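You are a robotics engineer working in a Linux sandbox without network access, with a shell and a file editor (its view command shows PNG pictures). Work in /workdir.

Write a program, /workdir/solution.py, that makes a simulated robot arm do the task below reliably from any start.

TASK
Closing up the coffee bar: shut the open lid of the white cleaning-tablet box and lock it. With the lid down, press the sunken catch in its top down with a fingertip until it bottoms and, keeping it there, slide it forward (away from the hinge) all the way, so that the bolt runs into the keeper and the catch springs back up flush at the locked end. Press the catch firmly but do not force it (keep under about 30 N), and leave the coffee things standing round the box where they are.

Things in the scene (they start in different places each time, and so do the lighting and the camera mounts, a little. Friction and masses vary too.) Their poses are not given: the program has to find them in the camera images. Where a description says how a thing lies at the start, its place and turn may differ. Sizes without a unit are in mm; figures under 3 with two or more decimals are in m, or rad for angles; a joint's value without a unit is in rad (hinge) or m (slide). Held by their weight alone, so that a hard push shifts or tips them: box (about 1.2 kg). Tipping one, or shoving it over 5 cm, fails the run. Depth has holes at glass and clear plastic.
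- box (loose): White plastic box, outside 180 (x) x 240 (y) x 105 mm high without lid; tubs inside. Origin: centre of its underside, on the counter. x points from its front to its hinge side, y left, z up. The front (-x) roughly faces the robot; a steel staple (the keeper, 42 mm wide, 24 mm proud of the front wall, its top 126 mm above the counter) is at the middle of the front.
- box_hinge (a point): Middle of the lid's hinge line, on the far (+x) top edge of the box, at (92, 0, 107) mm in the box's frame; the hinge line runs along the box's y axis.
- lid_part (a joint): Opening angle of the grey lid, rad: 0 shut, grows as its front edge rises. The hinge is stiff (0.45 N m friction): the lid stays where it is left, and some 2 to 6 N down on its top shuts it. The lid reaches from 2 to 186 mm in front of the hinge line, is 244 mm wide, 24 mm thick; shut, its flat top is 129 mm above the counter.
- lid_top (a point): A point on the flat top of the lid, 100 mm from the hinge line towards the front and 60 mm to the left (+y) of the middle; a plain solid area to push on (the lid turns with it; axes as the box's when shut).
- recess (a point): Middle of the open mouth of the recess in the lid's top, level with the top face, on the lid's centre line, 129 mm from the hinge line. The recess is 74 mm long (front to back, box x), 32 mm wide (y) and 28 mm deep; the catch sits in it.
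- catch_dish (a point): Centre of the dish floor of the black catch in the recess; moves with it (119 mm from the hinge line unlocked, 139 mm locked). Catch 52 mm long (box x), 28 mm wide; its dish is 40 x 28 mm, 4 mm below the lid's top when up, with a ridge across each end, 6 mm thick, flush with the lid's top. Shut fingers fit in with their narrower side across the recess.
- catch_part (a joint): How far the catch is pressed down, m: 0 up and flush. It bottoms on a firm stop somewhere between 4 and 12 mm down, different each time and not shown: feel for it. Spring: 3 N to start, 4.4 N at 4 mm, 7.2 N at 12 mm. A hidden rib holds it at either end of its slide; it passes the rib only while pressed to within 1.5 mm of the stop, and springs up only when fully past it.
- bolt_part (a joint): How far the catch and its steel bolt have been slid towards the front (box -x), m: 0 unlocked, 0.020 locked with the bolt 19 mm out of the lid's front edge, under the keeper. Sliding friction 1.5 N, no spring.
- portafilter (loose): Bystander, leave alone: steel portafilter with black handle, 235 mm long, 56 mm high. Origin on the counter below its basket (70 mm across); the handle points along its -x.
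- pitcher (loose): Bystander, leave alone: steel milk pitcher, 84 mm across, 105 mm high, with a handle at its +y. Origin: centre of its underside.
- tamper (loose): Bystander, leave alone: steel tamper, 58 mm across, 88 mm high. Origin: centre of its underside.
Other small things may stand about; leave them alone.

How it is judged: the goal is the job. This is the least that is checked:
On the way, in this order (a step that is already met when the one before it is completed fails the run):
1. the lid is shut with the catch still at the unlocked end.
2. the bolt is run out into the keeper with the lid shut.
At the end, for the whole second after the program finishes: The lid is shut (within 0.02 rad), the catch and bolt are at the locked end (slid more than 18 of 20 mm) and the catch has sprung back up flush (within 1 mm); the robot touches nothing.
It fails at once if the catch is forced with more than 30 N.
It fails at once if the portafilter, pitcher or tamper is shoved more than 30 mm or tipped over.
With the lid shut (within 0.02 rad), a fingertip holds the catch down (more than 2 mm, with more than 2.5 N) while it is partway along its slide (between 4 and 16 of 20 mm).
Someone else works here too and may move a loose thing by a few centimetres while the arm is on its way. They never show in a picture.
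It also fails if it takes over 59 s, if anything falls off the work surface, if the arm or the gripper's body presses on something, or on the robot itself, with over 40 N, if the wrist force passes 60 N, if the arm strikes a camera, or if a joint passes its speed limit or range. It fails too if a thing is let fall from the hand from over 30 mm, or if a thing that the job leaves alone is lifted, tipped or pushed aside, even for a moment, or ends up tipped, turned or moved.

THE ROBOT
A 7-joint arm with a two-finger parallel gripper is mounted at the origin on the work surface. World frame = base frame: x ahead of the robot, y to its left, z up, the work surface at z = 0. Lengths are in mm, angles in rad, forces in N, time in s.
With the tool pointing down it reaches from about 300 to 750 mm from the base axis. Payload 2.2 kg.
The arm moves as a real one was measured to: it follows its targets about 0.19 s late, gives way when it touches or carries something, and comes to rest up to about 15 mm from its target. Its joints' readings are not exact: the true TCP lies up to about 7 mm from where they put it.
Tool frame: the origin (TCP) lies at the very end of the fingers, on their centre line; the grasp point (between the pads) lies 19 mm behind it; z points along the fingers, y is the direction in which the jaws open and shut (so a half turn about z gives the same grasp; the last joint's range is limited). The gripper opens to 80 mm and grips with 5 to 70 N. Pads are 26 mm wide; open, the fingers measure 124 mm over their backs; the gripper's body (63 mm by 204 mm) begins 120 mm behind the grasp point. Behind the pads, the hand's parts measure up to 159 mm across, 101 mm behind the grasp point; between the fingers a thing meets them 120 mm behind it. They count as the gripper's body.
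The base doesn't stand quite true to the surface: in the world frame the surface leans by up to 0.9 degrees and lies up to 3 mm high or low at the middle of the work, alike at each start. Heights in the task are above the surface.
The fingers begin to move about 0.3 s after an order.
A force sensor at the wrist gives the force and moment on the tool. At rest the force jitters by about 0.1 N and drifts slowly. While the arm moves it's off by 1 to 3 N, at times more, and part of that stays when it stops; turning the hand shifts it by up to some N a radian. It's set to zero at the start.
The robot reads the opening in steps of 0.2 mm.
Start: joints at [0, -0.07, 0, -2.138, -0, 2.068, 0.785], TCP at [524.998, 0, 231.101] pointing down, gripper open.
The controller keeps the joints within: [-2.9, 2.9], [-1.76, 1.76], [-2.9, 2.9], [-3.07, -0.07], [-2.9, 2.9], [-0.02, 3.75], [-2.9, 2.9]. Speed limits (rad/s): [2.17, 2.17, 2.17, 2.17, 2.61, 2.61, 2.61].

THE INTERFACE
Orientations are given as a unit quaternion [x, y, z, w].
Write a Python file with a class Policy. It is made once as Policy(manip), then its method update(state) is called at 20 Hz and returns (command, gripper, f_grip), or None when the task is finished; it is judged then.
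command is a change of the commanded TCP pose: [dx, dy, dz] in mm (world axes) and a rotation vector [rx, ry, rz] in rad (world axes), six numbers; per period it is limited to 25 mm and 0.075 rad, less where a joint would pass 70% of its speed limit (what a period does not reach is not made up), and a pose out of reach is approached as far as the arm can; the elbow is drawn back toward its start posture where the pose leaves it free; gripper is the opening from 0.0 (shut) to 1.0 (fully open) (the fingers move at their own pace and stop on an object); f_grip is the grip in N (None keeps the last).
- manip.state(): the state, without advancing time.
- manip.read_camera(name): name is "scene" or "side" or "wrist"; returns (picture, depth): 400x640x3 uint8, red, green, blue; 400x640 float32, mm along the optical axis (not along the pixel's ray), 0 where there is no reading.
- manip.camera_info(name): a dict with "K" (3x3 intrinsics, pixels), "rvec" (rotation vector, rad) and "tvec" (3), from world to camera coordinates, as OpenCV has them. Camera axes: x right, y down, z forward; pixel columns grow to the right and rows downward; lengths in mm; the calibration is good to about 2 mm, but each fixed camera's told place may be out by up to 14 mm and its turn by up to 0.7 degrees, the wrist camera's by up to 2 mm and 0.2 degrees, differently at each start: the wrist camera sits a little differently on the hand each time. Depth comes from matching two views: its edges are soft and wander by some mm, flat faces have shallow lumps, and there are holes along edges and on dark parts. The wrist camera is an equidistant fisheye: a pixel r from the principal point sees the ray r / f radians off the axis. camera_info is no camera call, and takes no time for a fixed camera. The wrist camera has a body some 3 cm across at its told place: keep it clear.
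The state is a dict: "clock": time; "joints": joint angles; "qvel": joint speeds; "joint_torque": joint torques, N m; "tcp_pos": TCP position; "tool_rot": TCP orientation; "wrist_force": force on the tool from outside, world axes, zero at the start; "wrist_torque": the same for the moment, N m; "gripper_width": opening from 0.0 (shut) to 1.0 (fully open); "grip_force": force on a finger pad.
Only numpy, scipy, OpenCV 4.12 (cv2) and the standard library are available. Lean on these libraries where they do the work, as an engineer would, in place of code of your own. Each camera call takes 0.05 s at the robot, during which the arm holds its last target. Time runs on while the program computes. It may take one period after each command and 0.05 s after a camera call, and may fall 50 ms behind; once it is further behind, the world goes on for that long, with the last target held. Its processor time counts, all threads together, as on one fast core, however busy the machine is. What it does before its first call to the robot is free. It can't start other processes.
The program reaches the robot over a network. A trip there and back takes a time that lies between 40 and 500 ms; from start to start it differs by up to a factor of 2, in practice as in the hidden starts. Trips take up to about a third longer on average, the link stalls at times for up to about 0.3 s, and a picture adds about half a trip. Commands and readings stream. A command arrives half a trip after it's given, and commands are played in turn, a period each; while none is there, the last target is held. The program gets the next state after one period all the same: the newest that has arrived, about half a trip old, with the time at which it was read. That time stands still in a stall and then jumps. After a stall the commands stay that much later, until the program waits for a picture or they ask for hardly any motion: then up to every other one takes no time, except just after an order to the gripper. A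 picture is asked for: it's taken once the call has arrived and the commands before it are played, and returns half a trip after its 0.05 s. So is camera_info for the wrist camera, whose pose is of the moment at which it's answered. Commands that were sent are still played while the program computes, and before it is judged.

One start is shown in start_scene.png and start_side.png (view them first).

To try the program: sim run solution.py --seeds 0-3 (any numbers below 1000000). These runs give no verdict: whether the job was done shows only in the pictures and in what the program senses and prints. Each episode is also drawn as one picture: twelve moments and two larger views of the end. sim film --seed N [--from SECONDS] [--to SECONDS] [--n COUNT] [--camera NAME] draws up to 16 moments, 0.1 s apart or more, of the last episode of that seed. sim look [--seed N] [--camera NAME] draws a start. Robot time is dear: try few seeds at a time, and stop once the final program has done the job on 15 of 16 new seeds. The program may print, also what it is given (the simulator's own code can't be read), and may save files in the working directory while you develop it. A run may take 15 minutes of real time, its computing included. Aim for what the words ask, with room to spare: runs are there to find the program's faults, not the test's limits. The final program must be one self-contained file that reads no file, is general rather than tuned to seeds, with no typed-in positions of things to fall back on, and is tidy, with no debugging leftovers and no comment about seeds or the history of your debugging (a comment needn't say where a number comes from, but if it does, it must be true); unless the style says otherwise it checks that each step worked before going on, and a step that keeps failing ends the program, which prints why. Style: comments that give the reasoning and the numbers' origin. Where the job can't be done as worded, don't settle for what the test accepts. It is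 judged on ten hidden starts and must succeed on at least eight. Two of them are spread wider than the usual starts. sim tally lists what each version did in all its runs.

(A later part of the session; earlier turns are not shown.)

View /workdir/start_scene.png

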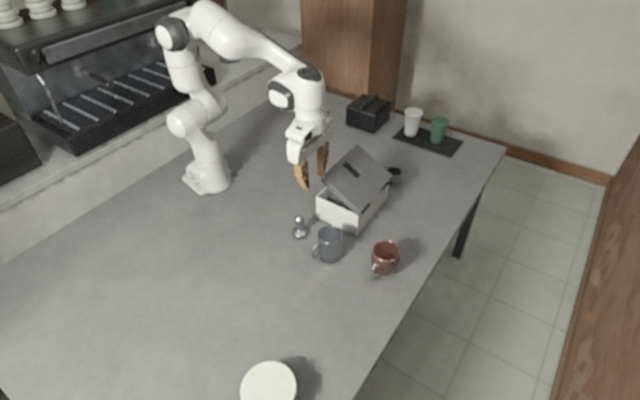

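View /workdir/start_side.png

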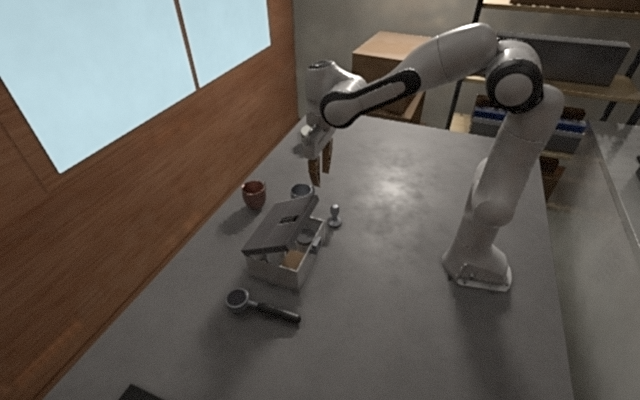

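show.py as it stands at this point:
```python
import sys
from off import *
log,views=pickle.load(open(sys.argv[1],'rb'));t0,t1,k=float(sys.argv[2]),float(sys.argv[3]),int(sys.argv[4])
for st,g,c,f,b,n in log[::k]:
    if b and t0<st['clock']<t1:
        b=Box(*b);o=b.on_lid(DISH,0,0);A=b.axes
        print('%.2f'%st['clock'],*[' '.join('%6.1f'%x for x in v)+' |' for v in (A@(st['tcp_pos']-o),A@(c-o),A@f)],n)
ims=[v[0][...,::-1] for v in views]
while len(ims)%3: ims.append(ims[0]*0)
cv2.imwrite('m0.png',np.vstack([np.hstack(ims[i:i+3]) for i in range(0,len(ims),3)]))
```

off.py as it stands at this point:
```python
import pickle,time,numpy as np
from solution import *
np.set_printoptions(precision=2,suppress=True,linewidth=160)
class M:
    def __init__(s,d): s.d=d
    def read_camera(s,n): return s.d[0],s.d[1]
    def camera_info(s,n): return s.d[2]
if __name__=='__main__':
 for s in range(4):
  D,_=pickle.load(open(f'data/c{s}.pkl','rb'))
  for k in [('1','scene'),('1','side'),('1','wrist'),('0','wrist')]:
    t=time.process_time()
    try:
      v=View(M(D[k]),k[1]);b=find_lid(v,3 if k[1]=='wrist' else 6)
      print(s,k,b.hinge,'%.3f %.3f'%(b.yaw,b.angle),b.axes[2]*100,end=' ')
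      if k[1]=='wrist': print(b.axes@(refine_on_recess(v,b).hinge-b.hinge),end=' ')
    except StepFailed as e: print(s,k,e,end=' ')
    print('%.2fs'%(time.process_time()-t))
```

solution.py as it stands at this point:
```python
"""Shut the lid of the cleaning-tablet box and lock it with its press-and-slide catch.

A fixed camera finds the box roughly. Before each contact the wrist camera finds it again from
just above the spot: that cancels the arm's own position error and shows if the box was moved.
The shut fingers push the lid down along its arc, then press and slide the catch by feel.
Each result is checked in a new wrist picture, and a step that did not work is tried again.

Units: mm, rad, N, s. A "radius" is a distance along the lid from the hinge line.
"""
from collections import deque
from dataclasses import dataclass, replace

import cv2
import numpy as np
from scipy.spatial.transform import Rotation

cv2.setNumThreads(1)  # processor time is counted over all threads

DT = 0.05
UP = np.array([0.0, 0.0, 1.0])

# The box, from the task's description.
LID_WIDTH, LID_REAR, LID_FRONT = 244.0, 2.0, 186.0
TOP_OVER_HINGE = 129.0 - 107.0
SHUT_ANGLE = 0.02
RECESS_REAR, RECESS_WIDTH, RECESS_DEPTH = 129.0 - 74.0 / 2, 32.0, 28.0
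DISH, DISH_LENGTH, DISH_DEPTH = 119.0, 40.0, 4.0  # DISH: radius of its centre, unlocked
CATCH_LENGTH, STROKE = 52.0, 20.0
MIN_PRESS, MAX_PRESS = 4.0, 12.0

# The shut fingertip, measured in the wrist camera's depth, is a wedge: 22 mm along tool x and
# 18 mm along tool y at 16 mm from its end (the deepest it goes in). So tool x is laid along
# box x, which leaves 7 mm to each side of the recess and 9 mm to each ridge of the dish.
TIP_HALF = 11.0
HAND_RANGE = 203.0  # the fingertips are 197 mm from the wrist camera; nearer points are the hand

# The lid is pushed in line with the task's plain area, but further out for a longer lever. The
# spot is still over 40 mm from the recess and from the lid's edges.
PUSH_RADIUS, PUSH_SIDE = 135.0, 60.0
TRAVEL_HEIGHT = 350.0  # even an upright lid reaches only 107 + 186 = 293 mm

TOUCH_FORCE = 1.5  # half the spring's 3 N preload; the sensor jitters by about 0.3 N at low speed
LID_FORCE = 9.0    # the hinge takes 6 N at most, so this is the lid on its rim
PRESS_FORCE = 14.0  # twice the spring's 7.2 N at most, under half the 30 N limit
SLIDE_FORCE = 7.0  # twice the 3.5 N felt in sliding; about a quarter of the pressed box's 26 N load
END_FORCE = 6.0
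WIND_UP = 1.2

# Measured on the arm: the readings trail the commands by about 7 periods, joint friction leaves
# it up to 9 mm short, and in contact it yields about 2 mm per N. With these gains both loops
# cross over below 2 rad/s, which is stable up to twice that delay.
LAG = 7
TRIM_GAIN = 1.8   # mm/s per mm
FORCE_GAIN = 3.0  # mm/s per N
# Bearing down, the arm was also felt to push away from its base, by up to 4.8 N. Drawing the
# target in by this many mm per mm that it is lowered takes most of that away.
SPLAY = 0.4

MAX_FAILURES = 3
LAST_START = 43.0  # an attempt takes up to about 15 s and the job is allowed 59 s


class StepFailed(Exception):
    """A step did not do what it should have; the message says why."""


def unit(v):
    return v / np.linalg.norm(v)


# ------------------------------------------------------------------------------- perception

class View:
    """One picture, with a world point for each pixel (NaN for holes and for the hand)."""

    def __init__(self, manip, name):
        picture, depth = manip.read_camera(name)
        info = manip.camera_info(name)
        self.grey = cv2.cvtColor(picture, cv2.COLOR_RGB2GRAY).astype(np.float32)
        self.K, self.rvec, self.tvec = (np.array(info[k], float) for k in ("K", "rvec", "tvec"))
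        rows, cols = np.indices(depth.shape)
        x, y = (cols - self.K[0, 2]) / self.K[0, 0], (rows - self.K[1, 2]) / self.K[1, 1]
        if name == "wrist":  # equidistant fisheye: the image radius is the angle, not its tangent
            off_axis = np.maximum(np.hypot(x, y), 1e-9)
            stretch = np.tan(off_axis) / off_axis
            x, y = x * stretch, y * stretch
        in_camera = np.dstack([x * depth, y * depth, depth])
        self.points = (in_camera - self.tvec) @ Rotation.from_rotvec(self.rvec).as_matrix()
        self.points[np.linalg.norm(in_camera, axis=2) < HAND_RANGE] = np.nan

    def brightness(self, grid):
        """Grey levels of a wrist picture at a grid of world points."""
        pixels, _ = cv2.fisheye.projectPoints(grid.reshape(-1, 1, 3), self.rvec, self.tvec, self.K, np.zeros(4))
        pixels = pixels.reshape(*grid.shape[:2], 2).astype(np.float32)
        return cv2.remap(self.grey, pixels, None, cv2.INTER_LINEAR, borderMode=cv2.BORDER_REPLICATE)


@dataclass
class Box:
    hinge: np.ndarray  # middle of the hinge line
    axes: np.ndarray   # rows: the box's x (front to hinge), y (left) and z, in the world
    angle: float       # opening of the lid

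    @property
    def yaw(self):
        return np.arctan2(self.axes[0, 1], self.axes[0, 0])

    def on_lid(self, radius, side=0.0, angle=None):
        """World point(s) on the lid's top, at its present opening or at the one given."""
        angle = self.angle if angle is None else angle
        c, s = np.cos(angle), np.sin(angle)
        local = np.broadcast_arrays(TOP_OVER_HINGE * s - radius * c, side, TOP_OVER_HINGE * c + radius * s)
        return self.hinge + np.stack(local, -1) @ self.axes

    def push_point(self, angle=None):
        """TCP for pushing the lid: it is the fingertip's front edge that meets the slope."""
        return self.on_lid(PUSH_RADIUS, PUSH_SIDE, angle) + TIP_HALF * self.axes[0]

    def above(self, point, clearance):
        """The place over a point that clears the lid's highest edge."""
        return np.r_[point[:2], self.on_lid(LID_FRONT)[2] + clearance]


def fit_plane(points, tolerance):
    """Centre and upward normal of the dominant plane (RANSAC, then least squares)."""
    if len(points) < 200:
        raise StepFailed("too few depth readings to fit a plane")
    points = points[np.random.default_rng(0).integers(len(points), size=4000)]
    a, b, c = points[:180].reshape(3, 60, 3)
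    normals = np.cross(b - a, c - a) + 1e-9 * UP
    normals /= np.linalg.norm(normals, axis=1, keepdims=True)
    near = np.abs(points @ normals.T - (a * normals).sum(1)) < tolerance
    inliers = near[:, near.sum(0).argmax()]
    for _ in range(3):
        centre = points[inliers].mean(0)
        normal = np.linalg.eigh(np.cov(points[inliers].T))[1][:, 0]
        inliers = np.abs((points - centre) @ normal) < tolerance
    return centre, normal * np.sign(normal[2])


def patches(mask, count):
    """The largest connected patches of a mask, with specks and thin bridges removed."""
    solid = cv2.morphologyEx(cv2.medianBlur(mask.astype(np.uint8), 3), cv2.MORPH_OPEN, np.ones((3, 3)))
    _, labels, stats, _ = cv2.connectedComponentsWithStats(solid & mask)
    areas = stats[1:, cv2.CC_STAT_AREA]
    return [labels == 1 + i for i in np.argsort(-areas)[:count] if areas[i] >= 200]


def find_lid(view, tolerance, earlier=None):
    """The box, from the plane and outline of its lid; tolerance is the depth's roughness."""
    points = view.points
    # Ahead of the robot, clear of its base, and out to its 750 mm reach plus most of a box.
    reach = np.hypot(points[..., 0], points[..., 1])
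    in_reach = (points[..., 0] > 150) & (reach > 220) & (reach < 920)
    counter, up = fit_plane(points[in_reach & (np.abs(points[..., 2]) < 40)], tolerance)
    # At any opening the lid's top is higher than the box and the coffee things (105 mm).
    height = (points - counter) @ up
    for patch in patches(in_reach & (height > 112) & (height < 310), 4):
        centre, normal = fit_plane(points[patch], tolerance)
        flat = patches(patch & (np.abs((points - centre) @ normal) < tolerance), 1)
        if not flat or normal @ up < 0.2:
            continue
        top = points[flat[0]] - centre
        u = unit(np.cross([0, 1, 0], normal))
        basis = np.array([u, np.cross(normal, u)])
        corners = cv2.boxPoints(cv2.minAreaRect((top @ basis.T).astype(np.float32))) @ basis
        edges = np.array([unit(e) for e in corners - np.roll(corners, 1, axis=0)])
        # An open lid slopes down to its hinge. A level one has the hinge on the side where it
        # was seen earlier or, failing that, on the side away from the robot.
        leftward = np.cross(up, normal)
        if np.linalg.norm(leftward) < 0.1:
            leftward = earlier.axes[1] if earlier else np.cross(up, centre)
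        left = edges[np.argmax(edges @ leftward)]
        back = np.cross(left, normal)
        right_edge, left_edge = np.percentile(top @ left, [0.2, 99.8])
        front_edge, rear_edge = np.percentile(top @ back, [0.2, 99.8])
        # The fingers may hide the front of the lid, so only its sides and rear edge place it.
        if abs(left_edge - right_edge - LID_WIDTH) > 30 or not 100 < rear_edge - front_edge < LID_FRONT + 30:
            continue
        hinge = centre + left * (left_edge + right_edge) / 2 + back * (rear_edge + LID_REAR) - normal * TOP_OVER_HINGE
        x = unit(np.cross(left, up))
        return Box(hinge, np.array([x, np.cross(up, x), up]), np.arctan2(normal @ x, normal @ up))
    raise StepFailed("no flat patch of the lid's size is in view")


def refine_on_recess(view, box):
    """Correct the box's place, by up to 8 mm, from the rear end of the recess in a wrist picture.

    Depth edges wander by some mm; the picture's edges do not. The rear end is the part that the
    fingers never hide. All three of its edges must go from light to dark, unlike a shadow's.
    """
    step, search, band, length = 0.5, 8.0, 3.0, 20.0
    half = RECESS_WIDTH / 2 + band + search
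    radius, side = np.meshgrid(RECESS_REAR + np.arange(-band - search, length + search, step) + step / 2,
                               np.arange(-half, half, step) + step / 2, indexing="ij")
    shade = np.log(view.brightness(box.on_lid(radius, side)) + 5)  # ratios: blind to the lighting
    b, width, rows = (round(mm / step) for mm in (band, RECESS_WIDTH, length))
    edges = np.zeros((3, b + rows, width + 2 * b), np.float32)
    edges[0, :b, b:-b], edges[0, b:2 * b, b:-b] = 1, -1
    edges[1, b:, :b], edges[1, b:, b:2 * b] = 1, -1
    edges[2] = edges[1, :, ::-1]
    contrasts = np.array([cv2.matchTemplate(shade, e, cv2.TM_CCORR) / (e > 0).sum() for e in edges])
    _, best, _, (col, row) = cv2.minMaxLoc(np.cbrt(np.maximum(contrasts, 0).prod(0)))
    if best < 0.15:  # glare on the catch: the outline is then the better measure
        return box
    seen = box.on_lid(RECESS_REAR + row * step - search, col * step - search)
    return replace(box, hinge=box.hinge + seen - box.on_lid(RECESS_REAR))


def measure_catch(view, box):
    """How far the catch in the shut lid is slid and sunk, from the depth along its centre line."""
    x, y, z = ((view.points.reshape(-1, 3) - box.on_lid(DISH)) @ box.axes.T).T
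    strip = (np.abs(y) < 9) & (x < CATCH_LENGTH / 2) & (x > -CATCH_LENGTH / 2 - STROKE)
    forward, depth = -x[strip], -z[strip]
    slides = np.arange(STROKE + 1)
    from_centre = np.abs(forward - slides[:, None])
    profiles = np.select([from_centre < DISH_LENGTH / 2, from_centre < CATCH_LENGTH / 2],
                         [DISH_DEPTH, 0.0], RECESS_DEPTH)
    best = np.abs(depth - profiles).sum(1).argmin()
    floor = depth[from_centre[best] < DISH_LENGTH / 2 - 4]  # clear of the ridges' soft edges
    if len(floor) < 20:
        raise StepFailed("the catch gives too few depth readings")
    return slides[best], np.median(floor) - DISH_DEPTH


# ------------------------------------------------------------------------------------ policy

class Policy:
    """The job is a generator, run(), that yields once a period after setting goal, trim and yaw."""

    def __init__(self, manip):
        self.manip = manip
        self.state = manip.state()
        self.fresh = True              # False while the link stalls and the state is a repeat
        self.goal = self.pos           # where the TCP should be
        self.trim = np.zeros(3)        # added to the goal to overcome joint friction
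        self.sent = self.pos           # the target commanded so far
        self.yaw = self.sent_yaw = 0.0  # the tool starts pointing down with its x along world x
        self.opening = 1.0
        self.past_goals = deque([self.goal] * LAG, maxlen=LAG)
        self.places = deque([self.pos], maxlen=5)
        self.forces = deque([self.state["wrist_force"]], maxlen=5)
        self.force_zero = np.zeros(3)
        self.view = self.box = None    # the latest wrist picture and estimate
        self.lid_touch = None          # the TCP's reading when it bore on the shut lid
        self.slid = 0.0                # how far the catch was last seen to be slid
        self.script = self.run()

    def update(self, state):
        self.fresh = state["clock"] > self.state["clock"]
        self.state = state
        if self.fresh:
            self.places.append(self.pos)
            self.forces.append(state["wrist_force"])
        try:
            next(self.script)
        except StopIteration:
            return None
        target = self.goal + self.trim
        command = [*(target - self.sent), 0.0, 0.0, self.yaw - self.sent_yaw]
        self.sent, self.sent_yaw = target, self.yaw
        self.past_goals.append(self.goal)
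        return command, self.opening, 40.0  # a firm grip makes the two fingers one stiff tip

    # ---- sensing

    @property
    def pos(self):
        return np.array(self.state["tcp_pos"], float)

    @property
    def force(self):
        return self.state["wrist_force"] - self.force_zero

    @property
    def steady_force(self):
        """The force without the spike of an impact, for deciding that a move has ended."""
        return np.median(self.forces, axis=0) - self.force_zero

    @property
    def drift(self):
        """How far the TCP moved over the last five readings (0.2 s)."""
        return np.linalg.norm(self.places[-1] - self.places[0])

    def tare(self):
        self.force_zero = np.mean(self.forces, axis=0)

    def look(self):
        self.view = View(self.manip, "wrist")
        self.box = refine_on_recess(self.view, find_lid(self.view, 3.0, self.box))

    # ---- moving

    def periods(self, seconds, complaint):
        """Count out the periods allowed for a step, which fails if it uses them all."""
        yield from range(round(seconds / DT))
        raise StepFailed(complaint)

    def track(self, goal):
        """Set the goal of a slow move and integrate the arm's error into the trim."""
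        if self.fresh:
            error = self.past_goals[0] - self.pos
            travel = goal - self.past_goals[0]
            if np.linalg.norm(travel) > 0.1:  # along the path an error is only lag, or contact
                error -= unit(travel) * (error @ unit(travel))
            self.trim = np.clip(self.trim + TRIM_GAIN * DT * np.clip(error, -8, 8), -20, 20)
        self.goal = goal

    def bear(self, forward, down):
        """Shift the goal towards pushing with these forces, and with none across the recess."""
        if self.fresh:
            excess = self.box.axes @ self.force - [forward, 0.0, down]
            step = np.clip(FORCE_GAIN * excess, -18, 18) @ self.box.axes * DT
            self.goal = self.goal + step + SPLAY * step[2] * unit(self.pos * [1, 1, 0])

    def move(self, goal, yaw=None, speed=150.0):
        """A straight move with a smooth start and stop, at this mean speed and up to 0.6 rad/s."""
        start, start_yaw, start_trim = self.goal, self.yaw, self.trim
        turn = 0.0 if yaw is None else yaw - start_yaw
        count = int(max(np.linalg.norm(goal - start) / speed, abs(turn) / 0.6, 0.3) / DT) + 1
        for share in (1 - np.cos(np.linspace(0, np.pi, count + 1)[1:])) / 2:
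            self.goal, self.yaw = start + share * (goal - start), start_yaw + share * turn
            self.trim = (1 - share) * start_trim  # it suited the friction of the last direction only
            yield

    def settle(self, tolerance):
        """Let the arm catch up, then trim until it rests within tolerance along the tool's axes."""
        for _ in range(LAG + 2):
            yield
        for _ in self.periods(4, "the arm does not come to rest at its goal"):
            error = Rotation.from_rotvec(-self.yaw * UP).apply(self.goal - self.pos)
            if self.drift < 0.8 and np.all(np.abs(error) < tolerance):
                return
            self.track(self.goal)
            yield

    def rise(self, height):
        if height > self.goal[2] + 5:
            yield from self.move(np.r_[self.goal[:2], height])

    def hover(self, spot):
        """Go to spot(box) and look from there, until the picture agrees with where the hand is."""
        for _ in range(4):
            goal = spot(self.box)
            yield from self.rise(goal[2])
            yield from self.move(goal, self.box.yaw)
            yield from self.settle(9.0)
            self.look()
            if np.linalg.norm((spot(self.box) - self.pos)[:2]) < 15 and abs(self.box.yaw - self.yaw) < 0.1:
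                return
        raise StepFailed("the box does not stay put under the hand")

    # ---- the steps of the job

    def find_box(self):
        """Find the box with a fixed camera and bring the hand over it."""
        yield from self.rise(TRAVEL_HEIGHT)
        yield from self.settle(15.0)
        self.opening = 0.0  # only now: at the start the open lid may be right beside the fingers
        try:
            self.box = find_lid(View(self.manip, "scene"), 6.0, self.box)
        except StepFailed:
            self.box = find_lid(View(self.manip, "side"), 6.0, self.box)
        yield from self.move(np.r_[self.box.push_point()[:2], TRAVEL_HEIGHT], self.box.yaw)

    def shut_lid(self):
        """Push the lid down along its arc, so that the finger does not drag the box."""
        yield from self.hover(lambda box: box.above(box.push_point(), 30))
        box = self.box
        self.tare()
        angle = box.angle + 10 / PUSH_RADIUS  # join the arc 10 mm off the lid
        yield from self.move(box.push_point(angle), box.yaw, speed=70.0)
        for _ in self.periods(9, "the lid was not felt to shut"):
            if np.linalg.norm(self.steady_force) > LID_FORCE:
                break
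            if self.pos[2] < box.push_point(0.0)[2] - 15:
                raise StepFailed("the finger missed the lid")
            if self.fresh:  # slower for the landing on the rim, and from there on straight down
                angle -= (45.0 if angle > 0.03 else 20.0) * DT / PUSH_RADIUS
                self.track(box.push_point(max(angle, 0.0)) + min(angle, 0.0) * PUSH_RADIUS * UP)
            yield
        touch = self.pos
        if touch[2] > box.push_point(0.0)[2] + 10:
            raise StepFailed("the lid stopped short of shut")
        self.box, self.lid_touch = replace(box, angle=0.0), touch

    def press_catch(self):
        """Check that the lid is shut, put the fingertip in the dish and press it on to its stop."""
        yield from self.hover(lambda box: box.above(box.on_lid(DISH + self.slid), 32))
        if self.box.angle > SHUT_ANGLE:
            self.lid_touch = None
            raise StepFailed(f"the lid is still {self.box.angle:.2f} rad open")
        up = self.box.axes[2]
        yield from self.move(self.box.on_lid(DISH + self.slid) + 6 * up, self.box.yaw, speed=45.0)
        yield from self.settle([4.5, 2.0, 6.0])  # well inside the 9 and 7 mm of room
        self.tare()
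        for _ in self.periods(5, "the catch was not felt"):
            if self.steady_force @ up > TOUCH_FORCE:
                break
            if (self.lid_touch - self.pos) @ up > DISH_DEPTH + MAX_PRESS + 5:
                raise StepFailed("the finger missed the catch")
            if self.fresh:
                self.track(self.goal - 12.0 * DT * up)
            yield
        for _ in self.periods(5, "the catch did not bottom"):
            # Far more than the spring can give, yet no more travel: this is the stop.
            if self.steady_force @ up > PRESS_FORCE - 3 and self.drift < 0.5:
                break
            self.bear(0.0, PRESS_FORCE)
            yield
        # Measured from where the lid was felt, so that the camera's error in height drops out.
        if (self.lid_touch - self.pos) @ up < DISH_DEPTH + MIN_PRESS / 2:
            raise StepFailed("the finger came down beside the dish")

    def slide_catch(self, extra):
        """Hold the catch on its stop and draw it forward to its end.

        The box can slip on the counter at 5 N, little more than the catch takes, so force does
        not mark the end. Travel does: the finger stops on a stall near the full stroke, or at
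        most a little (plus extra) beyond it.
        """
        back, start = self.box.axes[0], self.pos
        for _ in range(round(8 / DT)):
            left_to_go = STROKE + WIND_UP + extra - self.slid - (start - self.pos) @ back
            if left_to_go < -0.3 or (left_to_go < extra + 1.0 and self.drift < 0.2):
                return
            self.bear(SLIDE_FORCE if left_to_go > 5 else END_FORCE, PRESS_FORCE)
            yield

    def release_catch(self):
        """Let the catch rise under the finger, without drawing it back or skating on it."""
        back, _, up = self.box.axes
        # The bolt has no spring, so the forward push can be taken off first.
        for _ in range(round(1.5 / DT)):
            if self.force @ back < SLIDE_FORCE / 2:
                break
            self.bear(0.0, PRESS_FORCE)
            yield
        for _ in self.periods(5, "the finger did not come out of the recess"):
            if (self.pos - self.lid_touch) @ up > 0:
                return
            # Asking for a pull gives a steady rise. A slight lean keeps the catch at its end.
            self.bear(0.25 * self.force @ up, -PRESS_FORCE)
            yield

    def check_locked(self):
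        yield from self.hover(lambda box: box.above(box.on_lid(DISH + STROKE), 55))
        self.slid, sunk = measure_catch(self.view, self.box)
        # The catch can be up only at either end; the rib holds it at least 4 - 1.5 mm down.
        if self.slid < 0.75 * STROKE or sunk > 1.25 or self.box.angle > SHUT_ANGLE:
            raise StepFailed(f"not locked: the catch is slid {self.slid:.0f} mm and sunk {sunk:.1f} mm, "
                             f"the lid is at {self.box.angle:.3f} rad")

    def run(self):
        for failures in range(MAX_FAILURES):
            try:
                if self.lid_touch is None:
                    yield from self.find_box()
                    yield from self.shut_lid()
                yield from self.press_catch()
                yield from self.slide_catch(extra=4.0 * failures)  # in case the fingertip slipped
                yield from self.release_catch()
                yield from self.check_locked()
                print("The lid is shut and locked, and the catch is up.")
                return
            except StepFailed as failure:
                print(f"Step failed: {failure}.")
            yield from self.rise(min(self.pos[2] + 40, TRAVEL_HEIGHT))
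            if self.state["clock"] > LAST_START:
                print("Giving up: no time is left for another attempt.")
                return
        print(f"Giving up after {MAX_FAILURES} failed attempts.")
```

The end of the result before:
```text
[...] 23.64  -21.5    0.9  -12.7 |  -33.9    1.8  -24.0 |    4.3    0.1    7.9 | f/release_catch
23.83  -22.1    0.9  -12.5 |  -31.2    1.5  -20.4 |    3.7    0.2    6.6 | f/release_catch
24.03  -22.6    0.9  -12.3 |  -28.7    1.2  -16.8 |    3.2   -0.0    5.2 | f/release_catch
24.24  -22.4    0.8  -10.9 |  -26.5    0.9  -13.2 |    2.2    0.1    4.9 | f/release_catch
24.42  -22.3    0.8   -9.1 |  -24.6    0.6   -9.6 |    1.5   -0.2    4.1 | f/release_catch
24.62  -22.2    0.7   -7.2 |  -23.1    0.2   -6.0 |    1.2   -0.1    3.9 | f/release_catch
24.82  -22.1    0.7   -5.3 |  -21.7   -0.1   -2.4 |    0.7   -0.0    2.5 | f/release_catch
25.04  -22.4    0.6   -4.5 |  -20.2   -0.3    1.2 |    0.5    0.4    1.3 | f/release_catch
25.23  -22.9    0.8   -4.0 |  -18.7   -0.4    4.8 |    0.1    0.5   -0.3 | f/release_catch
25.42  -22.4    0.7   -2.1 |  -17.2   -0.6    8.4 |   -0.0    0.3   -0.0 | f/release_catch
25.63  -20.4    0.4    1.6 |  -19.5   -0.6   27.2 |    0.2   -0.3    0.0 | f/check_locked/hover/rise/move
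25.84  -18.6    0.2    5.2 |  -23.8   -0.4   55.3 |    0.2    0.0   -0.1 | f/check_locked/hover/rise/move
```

```bash
cd /workdir; cat > ed.py <<'E'
s=open('solution.py').read()
def rep(a,b):
    global s
    assert s.count(a)==1,a
    s=s.replace(a,b);open('solution.py','w').write(s)
def between(a,b,new):
    global s
    i=s.index(a);j=s.index(b,i);s=s[:i]+new+s[j:];open('solution.py','w').write(s)
E
python3 - <<'E'
from ed import *
between("TOUCH_FORCE =","# Measured on the arm",'''TOUCH_FORCE = 1.5   # half the spring's 3 N preload; the sensor jitters by about 0.3 N at low speed
LID_FORCE = 9.0     # the hinge takes 6 N at most, so this is the lid on its rim
PRESS_FORCE = 12.0  # well over the spring's 7.2 N; pressing harder was felt only to add friction
SLIDE_FORCE = 7.0   # upper limit: about twice the 3 to 4 N felt in sliding
WIND_UP = 1.2       # measured travel of the TCP before the catch starts to follow it

''')
rep('''    def bear(self, forward, down):
        """Shift the goal towards pushing with these forces, and with none across the recess."""''','''    def bear(self, forward, down, pace=18.0):
        """Shift the goal, at up to pace mm/s, towards pushing with these forces and none sideways."""''')
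rep("excess, -18, 18)","excess, -pace, pace)")
rep("self.goal = self.goal + step + SPLAY * step[2] * unit(self.pos * [1, 1, 0])","self.goal = self.goal + step + SPLAY * step[2] * self.outward")
rep('''    @property
    def force(self):''','''    @property
    def outward(self):
        """The level direction from the robot's base to the TCP."""
        return unit(self.pos * [1, 1, 0])

    @property
    def force(self):''')
rep("            self.bear(SLIDE_FORCE if left_to_go > 5 else END_FORCE, PRESS_FORCE)","            # Creep at the last: the arm runs on for 0.35 s after the end is felt.\n            self.bear(SLIDE_FORCE, PRESS_FORCE, pace=18.0 if left_to_go > 8 else 4.0)")
rep("self.track(box.push_point(max(angle, 0.0)) + min(angle, 0.0) * PUSH_RADIUS * UP)","beyond = min(angle, 0.0) * PUSH_RADIUS * (UP + SPLAY * self.outward)\n                self.track(box.push_point(max(angle, 0.0)) + beyond)")
rep("and from there on straight down","and from there on bearing down")
rep("self.lid_touch = replace(box, angle=0.0), touch\n","self.lid_touch = replace(box, angle=0.0), touch\n        yield from self.lift_off()\n")
rep('''    def hover(''','''    def lift_off(self):
        """Go up from where the TCP really is, which takes off any sideways load on the way."""
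        yield from self.move(self.pos + 35 * UP, speed=90.0)

    def hover(''')
rep("yield from self.rise(min(self.pos[2] + 40, TRAVEL_HEIGHT))","yield from self.lift_off()")
rep("PRESS_FORCE - 3 and","PRESS_FORCE - 2 and")
rep("# Far more than the spring","# More than the spring")
between("        back, start = self.box.axes[0], self.pos","            if left_to_go < -0.3",'''        back = self.box.axes[0]
        unlocked_end = self.pos + (self.slid - WIND_UP) * back
        for _ in range(round(8 / DT)):  # if the catch jams, check_locked() will say so
            travel = (unlocked_end - self.pos) @ back
            self.slid = np.clip(travel, 0.0, STROKE)
            left_to_go = STROKE + extra - travel
''')
rep("was last seen to be slid","was last seen or felt to be slid")
rep('''                if self.lid_touch is None:
                    yield from self.find_box()
''','''                yield from self.find_box()
                if self.lid_touch is None:
''')
rep("LAST_START = 43.0  # an attempt takes up to about 15 s and the job is allowed 59 s","LAST_START = 39.0  # another attempt at the catch takes about 20 s and the job is allowed 59 s")
h=open('hooks.py').read()
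h+='''
_mc=measure_catch
def measure_catch(v,b):
    x,y,z=((v.points.reshape(-1,3)-b.on_lid(DISH+20))@b.axes.T).T
    r=_mc(v,b); print('  n',((abs(x)<16)&(abs(y)<9)).sum(),end=''); return float(r[0]),round(float(r[1]),2)
'''
open('hooks.py','w').write(h)
E
cat solution.py hooks.py > dev.py; sim run dev.py --seeds 4-9
```

```text
seed 4: ran (27.65 s, 0.18 s of it while the program computed)
  peaks (forces smoothed over 0.04 s; joint_speed as a share of its limit): {'wrist_N': 14.01, 'joint_speed': 0.33}
  printed:
      coarse dish [554.9    6.85 132.57] -0.291 0.775
      ref [-0.  -0.5]  [3.4] dish [574.1    1.47 128.48] yaw -0.302 ang 0.774 err [ 0.16  0.02 -3.43]
      ref [ 0.36 -0.  ]  [5.8] dish [574.46   1.81 128.07] yaw -0.307 ang 0.774 err [ 3.73  0.2  -0.36]
      [11.5] shut_lid [-8.6  58.39  3.43] F [ 0.58  0.29 -1.22] 
      ref [ 1.5 -1. ]  [12.7] dish [572.85   4.39 129.26] yaw -0.301 ang 0.000 err [ 8.39 -2.77 -4.79]
      [17.1] press_catch [  0.53   0.85 -12.78] F [-1.72 -0.33 11.9 ] 
      [21.1] slide_catch [-20.27   1.13 -12.73] F [ 4.17  0.06 11.76] 
      [24.7] release_catch [-19.75   1.07  -0.45] F [-0.13  0.21 -0.17] 
      ref [ 1. -1.]  [25.8] dish [574.7    2.79 127.67] yaw -0.299 ang 0.001 err [ 6.34  1.2  -2.8 ]
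      n 495  n 495  [25.8] check_locked [-16.38   3.7   53.72] F [ 0.12  0.27 -0.06] (20.0, -0.43)
    The lid is shut and locked, and the catch is up.
    data/r57206.pkl
seed 5: ran (27.67 s, 0.12 s of it while the program computed)
  peaks (forces smoothed over 0.04 s; joint_speed as a share of its limit): {'wrist_N': 14.36, 'joint_speed': 0.28}
  printed:
      coarse dish [502.68 169.15 131.25] -0.299 0.509
      ref [ 1.3 -0.5]  [4.7] dish [518.54 176.63 130.13] yaw -0.333 ang 0.523 err [-0.59  0.56 -3.62]
      ref [ 0.87 -0.5 ]  [6.2] dish [521.41 178.38 130.6 ] yaw -0.332 ang 0.523 err [-6.25 -2.36 -2.19]
      [11.1] shut_lid [-8.01 57.24 -0.88] F [-1.09 -0.46  2.03] 
      ref [ 1.5 -1. ]  [12.4] dish [516.1  177.86 131.33] yaw -0.321 ang 0.001 err [ 5.56 -0.79 -3.86]
      [17.4] press_catch [  0.64   1.2  -14.06] F [-1.25 -0.99 11.39] 
      [21.3] slide_catch [-20.24   1.44 -13.97] F [ 4.62 -0.23 11.91] 
      [24.8] release_catch [-19.59   1.6   -2.16] F [-0.08  0.13 -0.37] 
      ref [ 1. -1.]  [25.8] dish [517.45 177.61 130.13] yaw -0.324 ang 0.001 err [ 4.22  2.   -2.55]
      n 481  n 481  [25.8] check_locked [-17.67   2.85  53.53] F [0.12 0.08 0.16] (19.0, -0.48)
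    The lid is shut and locked, and the catch is up.
    data/r71379.pkl
seed 6: ran (25.85 s, 0.22 s of it while the program computed)
  peaks (forces smoothed over 0.04 s; joint_speed as a share of its limit): {'wrist_N': 16.36, 'joint_speed': 0.24}
  printed:
      coarse dish [490.49  61.84 135.53] 0.341 0.567
      ref [ 0.85 -0.5 ]  [3.7] dish [496.74  65.17 131.62] yaw 0.334 ang 0.561 err [ 0.52 -2.58 -2.43]
      [8.8] shut_lid [-10.32  60.31  -0.81] F [ 0.01  0.16 -0.14] 
      ref [ 1.  -0.5]  [10.1] dish [496.9   66.44 131.53] yaw 0.335 ang 0.000 err [-0.65  0.09 -2.12]
      [15.2] press_catch [  1.39  -0.21 -14.81] F [-1.21 -0.02 10.7 ] 
      [19.1] slide_catch [-19.31   0.06 -14.96] F [ 4.42 -0.07 11.75] 
      [23.0] release_catch [-18.06  -0.14  -2.23] F [0.16 0.47 0.06] 
      ref [ 0.5 -1. ]  [24.1] dish [496.45  64.83 130.92] yaw 0.339 ang 0.000 err [ 6.95  2.22 -2.53]
      n 370  n 370  [24.1] check_locked [-11.81   0.95  53.25] F [ 0.33 -0.07 -0.37] (20.0, -0.44)
    The lid is shut and locked, and the catch is up.
    data/r71432.pkl
seed 7: ran (25.41 s, 0.16 s of it while the program computed)
  peaks (forces smoothed over 0.04 s; joint_speed as a share of its limit): {'wrist_N': 14.82, 'joint_speed': 0.39}
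  printed:
      coarse dish [461.4  150.54 134.03] -0.510 0.644
      ref [ 0.81 -1.  ]  [4.1] dish [473.13 140.19 131.52] yaw -0.475 ang 0.635 err [ 0.1  -2.13 -3.71]
      [9.4] shut_lid [-7.78 56.1   0.72] F [-0.05 -0.67 -0.79] 
      ref [ 1.5 -0.5]  [10.6] dish [472.01 141.28 132.29] yaw -0.475 ang 0.000 err [ 5.93  0.55 -3.94]
      [15.7] press_catch [  0.31   1.08 -18.8 ] F [-0.73 -0.59 11.72] 
      [19.3] slide_catch [-20.42   1.33 -18.66] F [ 3.61 -0.23 11.88] 
      [22.6] release_catch [-19.67   1.47  -3.19] F [ 0.05 -0.11  0.07] 
      ref [ 1. -1.]  [23.7] dish [472.56 140.79 131.48] yaw -0.478 ang 0.001 err [ 3.65  1.03 -3.02]
      n 558  n 558  [23.7] check_locked [-17.77   2.58  52.61] F [-0.18 -0.17 -0.29] (19.0, -0.32)
    The lid is shut and locked, and the catch is up.
    data/r84005.pkl
seed 8: ran (31.9 s, 0.07 s of it while the program computed)
  peaks (forces smoothed over 0.04 s; joint_speed as a share of its limit): {'wrist_N': 20.16, 'joint_speed': 0.22}
  printed:
      coarse dish [459.6   82.56 116.91] 0.002 0.863
      ref [-0.63 -0.  ]  [4.0] dish [443.51  92.12 131.36] yaw -0.010 ang 0.891 err [ 0.67 -3.15 -3.17]
      ref [-0.  -0.5]  [7.5] dish [443.68  90.37 132.3 ] yaw -0.010 ang 0.890 err [-2.93 -0.23  0.79]
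      [14.2] shut_lid [-7.45 59.82 -2.14] F [-2.58 -0.18  3.75] 
      ref [ 1.  -0.5]  [15.4] dish [441.03  92.17 132.69] yaw 0.000 ang 0.001 err [ 8.48  3.16 -4.59]
      [21.2] press_catch [  1.52   0.35 -15.25] F [-1.47 -0.18 11.92] 
      [25.1] slide_catch [-19.33   0.62 -15.18] F [ 4.42  0.14 11.69] 
      [28.9] release_catch [-18.73   0.49  -3.01] F [ 0.11 -0.37 -0.21] 
      ref [ 0.5 -1.5]  [30.0] dish [442.97  91.32 131.01] yaw -0.004 ang -0.000 err [ 6.21  1.66 -2.66]
      n 512  n 512  [30.0] check_locked [-15.66   2.1   54.04] F [-0.2  -0.31 -0.23] (19.0, -0.36)
    The lid is shut and locked, and the catch is up.
    data/r39120.pkl
seed 9: ran (26.27 s, 0.12 s of it while the program computed)
  peaks (forces smoothed over 0.04 s; joint_speed as a share of its limit): {'wrist_N': 14.29, 'joint_speed': 0.29}
  printed:
      coarse dish [569.93  38.94 132.27] 0.050 0.803
      ref [ 0.68 -0.  ]  [3.5] dish [581.47  27.27 132.43] yaw 0.031 ang 0.822 err [ 0.21  0.87 -3.23]
      ref [ 0.68 -0.5 ]  [4.7] dish [583.41  27.11 132.44] yaw 0.036 ang 0.822 err [-6.04 -1.06 -2.13]
      [10.8] shut_lid [-7.5  58.9   2.23] F [-0.44 -0.06 -0.9 ] 
      ref [ 1.5 -0.5]  [11.7] dish [581.35  29.34 130.9 ] yaw 0.043 ang 0.000 err [ 0.   -3.84 -2.76]
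      [16.6] press_catch [  0.02   0.98 -18.6 ] F [-0.26 -0.17 11.26] 
      [20.1] slide_catch [-20.44   1.23 -18.57] F [ 3.57  0.14 11.32] 
      [23.5] release_catch [-19.43   1.56  -1.72] F [0.2  0.12 0.63] 
      ref [ 1. -1.]  [24.6] dish [580.97  27.87 131.21] yaw 0.042 ang 0.001 err [ 3.92  0.91 -2.43]
      n 465  n 465  [24.6] check_locked [-15.43   1.74  52.12] F [ 0.23  0.2  -0.21] (19.0, -0.48)
    The lid is shut and locked, and the catch is up.
    data/r92381.pkl
seed 4 drawn, picture: /workdir/pics/film_18_4.png
seed 5 drawn, picture: /workdir/pics/film_18_5.png
seed 6 drawn, picture: /workdir/pics/film_18_6.png
seed 7 drawn, picture: /workdir/pics/film_18_7.png
seed 8 drawn, picture: /workdir/pics/film_18_8.png
seed 9 drawn, picture: /workdir/pics/film_18_9.png
6 run
```

```bash
cd /workdir; python3 show.py data/r39120.pkl 4 15.5 4; cat > fin.py <<'E'
import sys
from off import *
o=[]
for fn in sys.argv[1:]:
    log,views=pickle.load(open(fn,'rb'))
    v=View(M(views[-1]),'wrist');b=refine_on_recess(v,find_lid(v,3))
    r,s=np.meshgrid(np.arange(85,150,.2),np.arange(-22,22,.2),indexing='ij')
    g=v.brightness(b.on_lid(r,s));p=g[:,60:160].mean(1);d=np.gradient(cv2.GaussianBlur(p,(1,7),1.5).ravel());rr=r[:,0]
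    m=(rr>108)&(rr<116);m0=(rr>89)&(rr<95)
    F=np.array([np.linalg.norm(l[3]) for l in log]);i=F.argmax()
    print(fn,'slide by picture %.1f'%(rr[m][d[m].argmax()]-rr[m0][d[m0].argmin()]-1),'peak %.1f'%F[i],log[i][5],log[i][0]['clock'], 'catch peak %.1f'%max(f for f,l in zip(F,log) if 'catch' in l[5] and 'hover' not in l[5]))
    c=cv2.cvtColor(np.clip(g*1.5,0,255).astype('u1'),cv2.COLOR_GRAY2BGR);c[140,:25]=(0,0,255);c[35,:25]=(0,255,0);o.append(c)
while len(o)>8 and len(o)%8: o.append(o[0]*0)
cv2.imwrite('m1.png',np.vstack([np.hstack(o[i:i+8]) for i in range(0,len(o),8)]))
E
python3 fin.py data/r{57206,71379,71432,84005,39120,92381}.pkl
```

View /workdir/m1.png

```text
4.74   75.1   50.1  146.4 |   74.5   52.2  153.6 |    0.2    0.0   -0.1 | f/shut_lid/hover/rise/move
4.95   75.2   49.9  146.3 |   74.9   50.4  166.7 |   -0.0    0.1   -0.2 | f/shut_lid/hover/rise/move
5.12   75.6   49.5  147.6 |   65.6   57.2  166.8 |   -0.3    0.4   -0.6 | f/shut_lid/hover/move
5.35   79.4   49.1  157.9 |   62.5   59.5  166.8 |   -0.1   -0.3    0.1 | f/shut_lid/hover/settle
5.53   75.8   54.2  162.1 |   62.5   59.5  166.8 |   -0.4   -0.4   -0.5 | f/shut_lid/hover/settle
5.74   72.8   60.3  164.3 |   61.8   59.4  167.1 |   -0.4    0.2    0.1 | f/shut_lid/hover/settle
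5.94   72.6   59.7  164.1 |   58.9   59.2  168.0 |   -0.0    0.1    0.2 | f/shut_lid/hover/settle
6.13   72.6   59.0  163.9 |   56.0   59.3  169.0 |    0.2   -0.1    0.1 | f/shut_lid/hover/settle
6.34   70.7   59.2  164.3 |   53.1   59.4  170.0 |    0.4    0.6    0.1 | f/shut_lid/hover/settle
6.54   67.9   59.4  165.6 |   50.8   59.4  170.7 |    0.1   -0.1   -0.2 | f/shut_lid/hover/settle
6.74   64.9   59.5  166.8 |   49.6   59.4  170.8 |    0.3    0.2    0.1 | f/shut_lid/hover/settle
6.93   62.4   59.5  167.7 |   49.3   59.4  170.6 |    0.4    0.3   -0.1 | f/shut_lid/hover/settle
7.13   60.6   59.4  168.0 |   49.8   59.4  170.2 |    0.0    0.4    0.0 | f/shut_lid/hover/settle
7.33   59.7   59.3  167.8 |   50.7   59.4  169.9 |    0.2    0.0   -0.2 | f/shut_lid/hover/settle
8.03   59.4   60.7  166.5 |   52.0   61.2  164.8 |   -0.1    0.1    0.2 | f/shut_lid/move
8.23   59.4   60.7  166.5 |   56.8   60.9  148.7 |    0.0    0.3    0.7 | f/shut_lid/move
8.43   57.4   59.6  163.6 |   63.4   60.5  126.9 |    0.1    0.6    0.6 | f/shut_lid/move
8.61   56.2   58.1  154.8 |   68.9   60.1  108.5 |   -0.1    0.5    1.4 | f/shut_lid/move
8.83   61.6   57.5  131.9 |   71.1   60.0  101.4 |   -0.7    0.3   -0.8 | f/shut_lid/move
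9.03   66.9   57.5  111.1 |   65.2   61.0   96.4 |    0.7    0.1   -0.5 | f/shut_lid
9.23   69.3   57.6  101.4 |   58.0   61.9   90.8 |   -0.0    0.1   -0.3 | f/shut_lid
9.43   67.6   59.1   97.1 |   50.2   62.4   86.0 |   -0.1    0.3   -0.3 | f/shut_lid
9.62   64.3   60.9   90.3 |   41.9   62.4   81.9 |    0.8   -0.1    1.8 | f/shut_lid
9.82   60.1   61.2   87.3 |   33.3   62.0   78.0 |    0.9   -0.4    1.9 | f/shut_lid
10.03   52.1   61.2   82.5 |   25.0   61.5   73.5 |    1.2   -0.2    0.7 | f/shut_lid
10.20   45.2   61.1   78.2 |   17.3   61.1   68.2 |    1.5   -0.1    0.5 | f/shut_lid
10.40   36.7   60.8   73.3 |   10.5   60.8   62.0 |    1.1    0.9    0.6 | f/shut_lid
10.62   27.2   60.2   67.6 |    5.0   60.7   54.7 |    1.0    0.5    1.0 | f/shut_lid
10.82   19.5   59.6   61.6 |    0.7   60.7   46.7 |    0.4    0.5    0.6 | f/shut_lid
11.02   13.2   59.2   54.8 |   -2.6   61.0   38.2 |    0.7    0.9    0.5 | f/shut_lid
11.24    7.4   59.0   46.0 |   -3.2   61.1   35.9 |    0.1    0.5    0.4 | f/shut_lid
11.39    4.3   58.9   40.9 |   -5.3   61.4   27.0 |    0.2   -0.0   -0.1 | f/shut_lid
11.61    2.3   58.8   36.8 |   -6.8   61.9   17.9 |    0.4    0.1    0.5 | f/shut_lid
11.79    1.2   58.9   34.1 |   -7.9   62.3    8.7 |    0.2   -0.1    1.2 | f/shut_lid
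12.04   -2.6   59.0   25.6 |   -8.2   62.4    4.5 |    0.5    0.3    0.0 | f/shut_lid
12.20   -5.1   58.9   19.9 |   -7.9   62.8   -0.1 |   -0.3    0.4    0.6 | f/shut_lid
12.43   -7.6   59.0   11.3 |   -7.2   63.2   -5.0 |   -0.1    0.0    0.4 | f/shut_lid
12.63   -8.5   59.1    6.3 |   -6.7   63.2   -9.9 |   -0.5    0.4    0.2 | f/shut_lid
12.82   -8.5   59.4    2.4 |   -6.7   63.1  -14.5 |   -0.3   -0.0    0.7 | f/shut_lid
12.99   -8.1   59.7   -1.8 |   -7.2   62.7  -18.9 |   -0.2    0.0    0.1 | f/shut_lid
13.23   -7.9   59.8   -2.4 |   -8.1   62.1  -23.1 |   -2.9   -0.8    7.2 | f/shut_lid
13.43   -7.9   59.8   -2.6 |   -9.1   61.5  -27.3 |   -4.0   -0.9   10.3 | f/shut_lid
13.63   -7.8   59.8   -2.9 |   -8.8   61.2  -17.5 |   -4.9   -1.5   14.4 | f/shut_lid/lift_off/move
13.83   -7.8   59.8   -3.2 |   -8.3   60.4    5.6 |   -6.3   -1.7   18.5 | f/shut_lid/lift_off/move
14.03   -7.8   59.8   -3.1 |   -7.9   59.7   26.6 |   -5.8   -1.2   16.6 | f/shut_lid/lift_off/move
14.24   -7.4   59.8   -2.1 |   -7.5   57.8   32.3 |   -2.6   -0.2    3.8 | f/press_catch/hover/move
14.42   -5.9   59.3    1.5 |   -3.1   24.5   32.0 |   -0.2    0.1   -1.0 | f/press_catch/hover/move
14.63   -3.7   58.8   18.6 |    0.1   -0.2   31.8 |    0.1    0.1    0.2 | f/press_catch/hover/move
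14.82   -2.5   54.4   26.8 |    0.1   -0.2   31.8 |   -0.6    1.9   -0.0 | f/press_catch/hover/settle
14.99    2.8   33.1   27.8 |    0.1   -0.2   31.8 |   -0.7    1.2    1.3 | f/press_catch/hover/settle
15.22    9.0    3.3   27.2 |   -2.0   -1.8   33.0 |    0.2   -1.1   -0.4 | f/press_catch/hover/settle
15.43   11.2    1.2   26.8 |   -1.5   -4.2   33.3 |   -0.2    0.1    0.2 | f/press_catch/move
data/r57206.pkl slide by picture 20.0 peak 14.3 f/shut_lid/lift_off/move 11.1167 catch peak 13.4
data/r71379.pkl slide by picture 19.4 peak 14.7 f/shut_lid/lift_off/move 10.8167 catch peak 13.6
data/r71432.pkl slide by picture 17.8 peak 16.8 f/shut_lid/lift_off/move 8.4583 catch peak 13.9
data/r84005.pkl slide by picture 17.8 peak 15.3 f/shut_lid/lift_off/move 9.0417 catch peak 14.6
data/r39120.pkl slide by picture 18.4 peak 20.6 f/shut_lid/lift_off/move 13.8833 catch peak 14.9
data/r92381.pkl slide by picture 20.0 peak 14.6 f/shut_lid/lift_off/move 10.2917 catch peak 14.1
```

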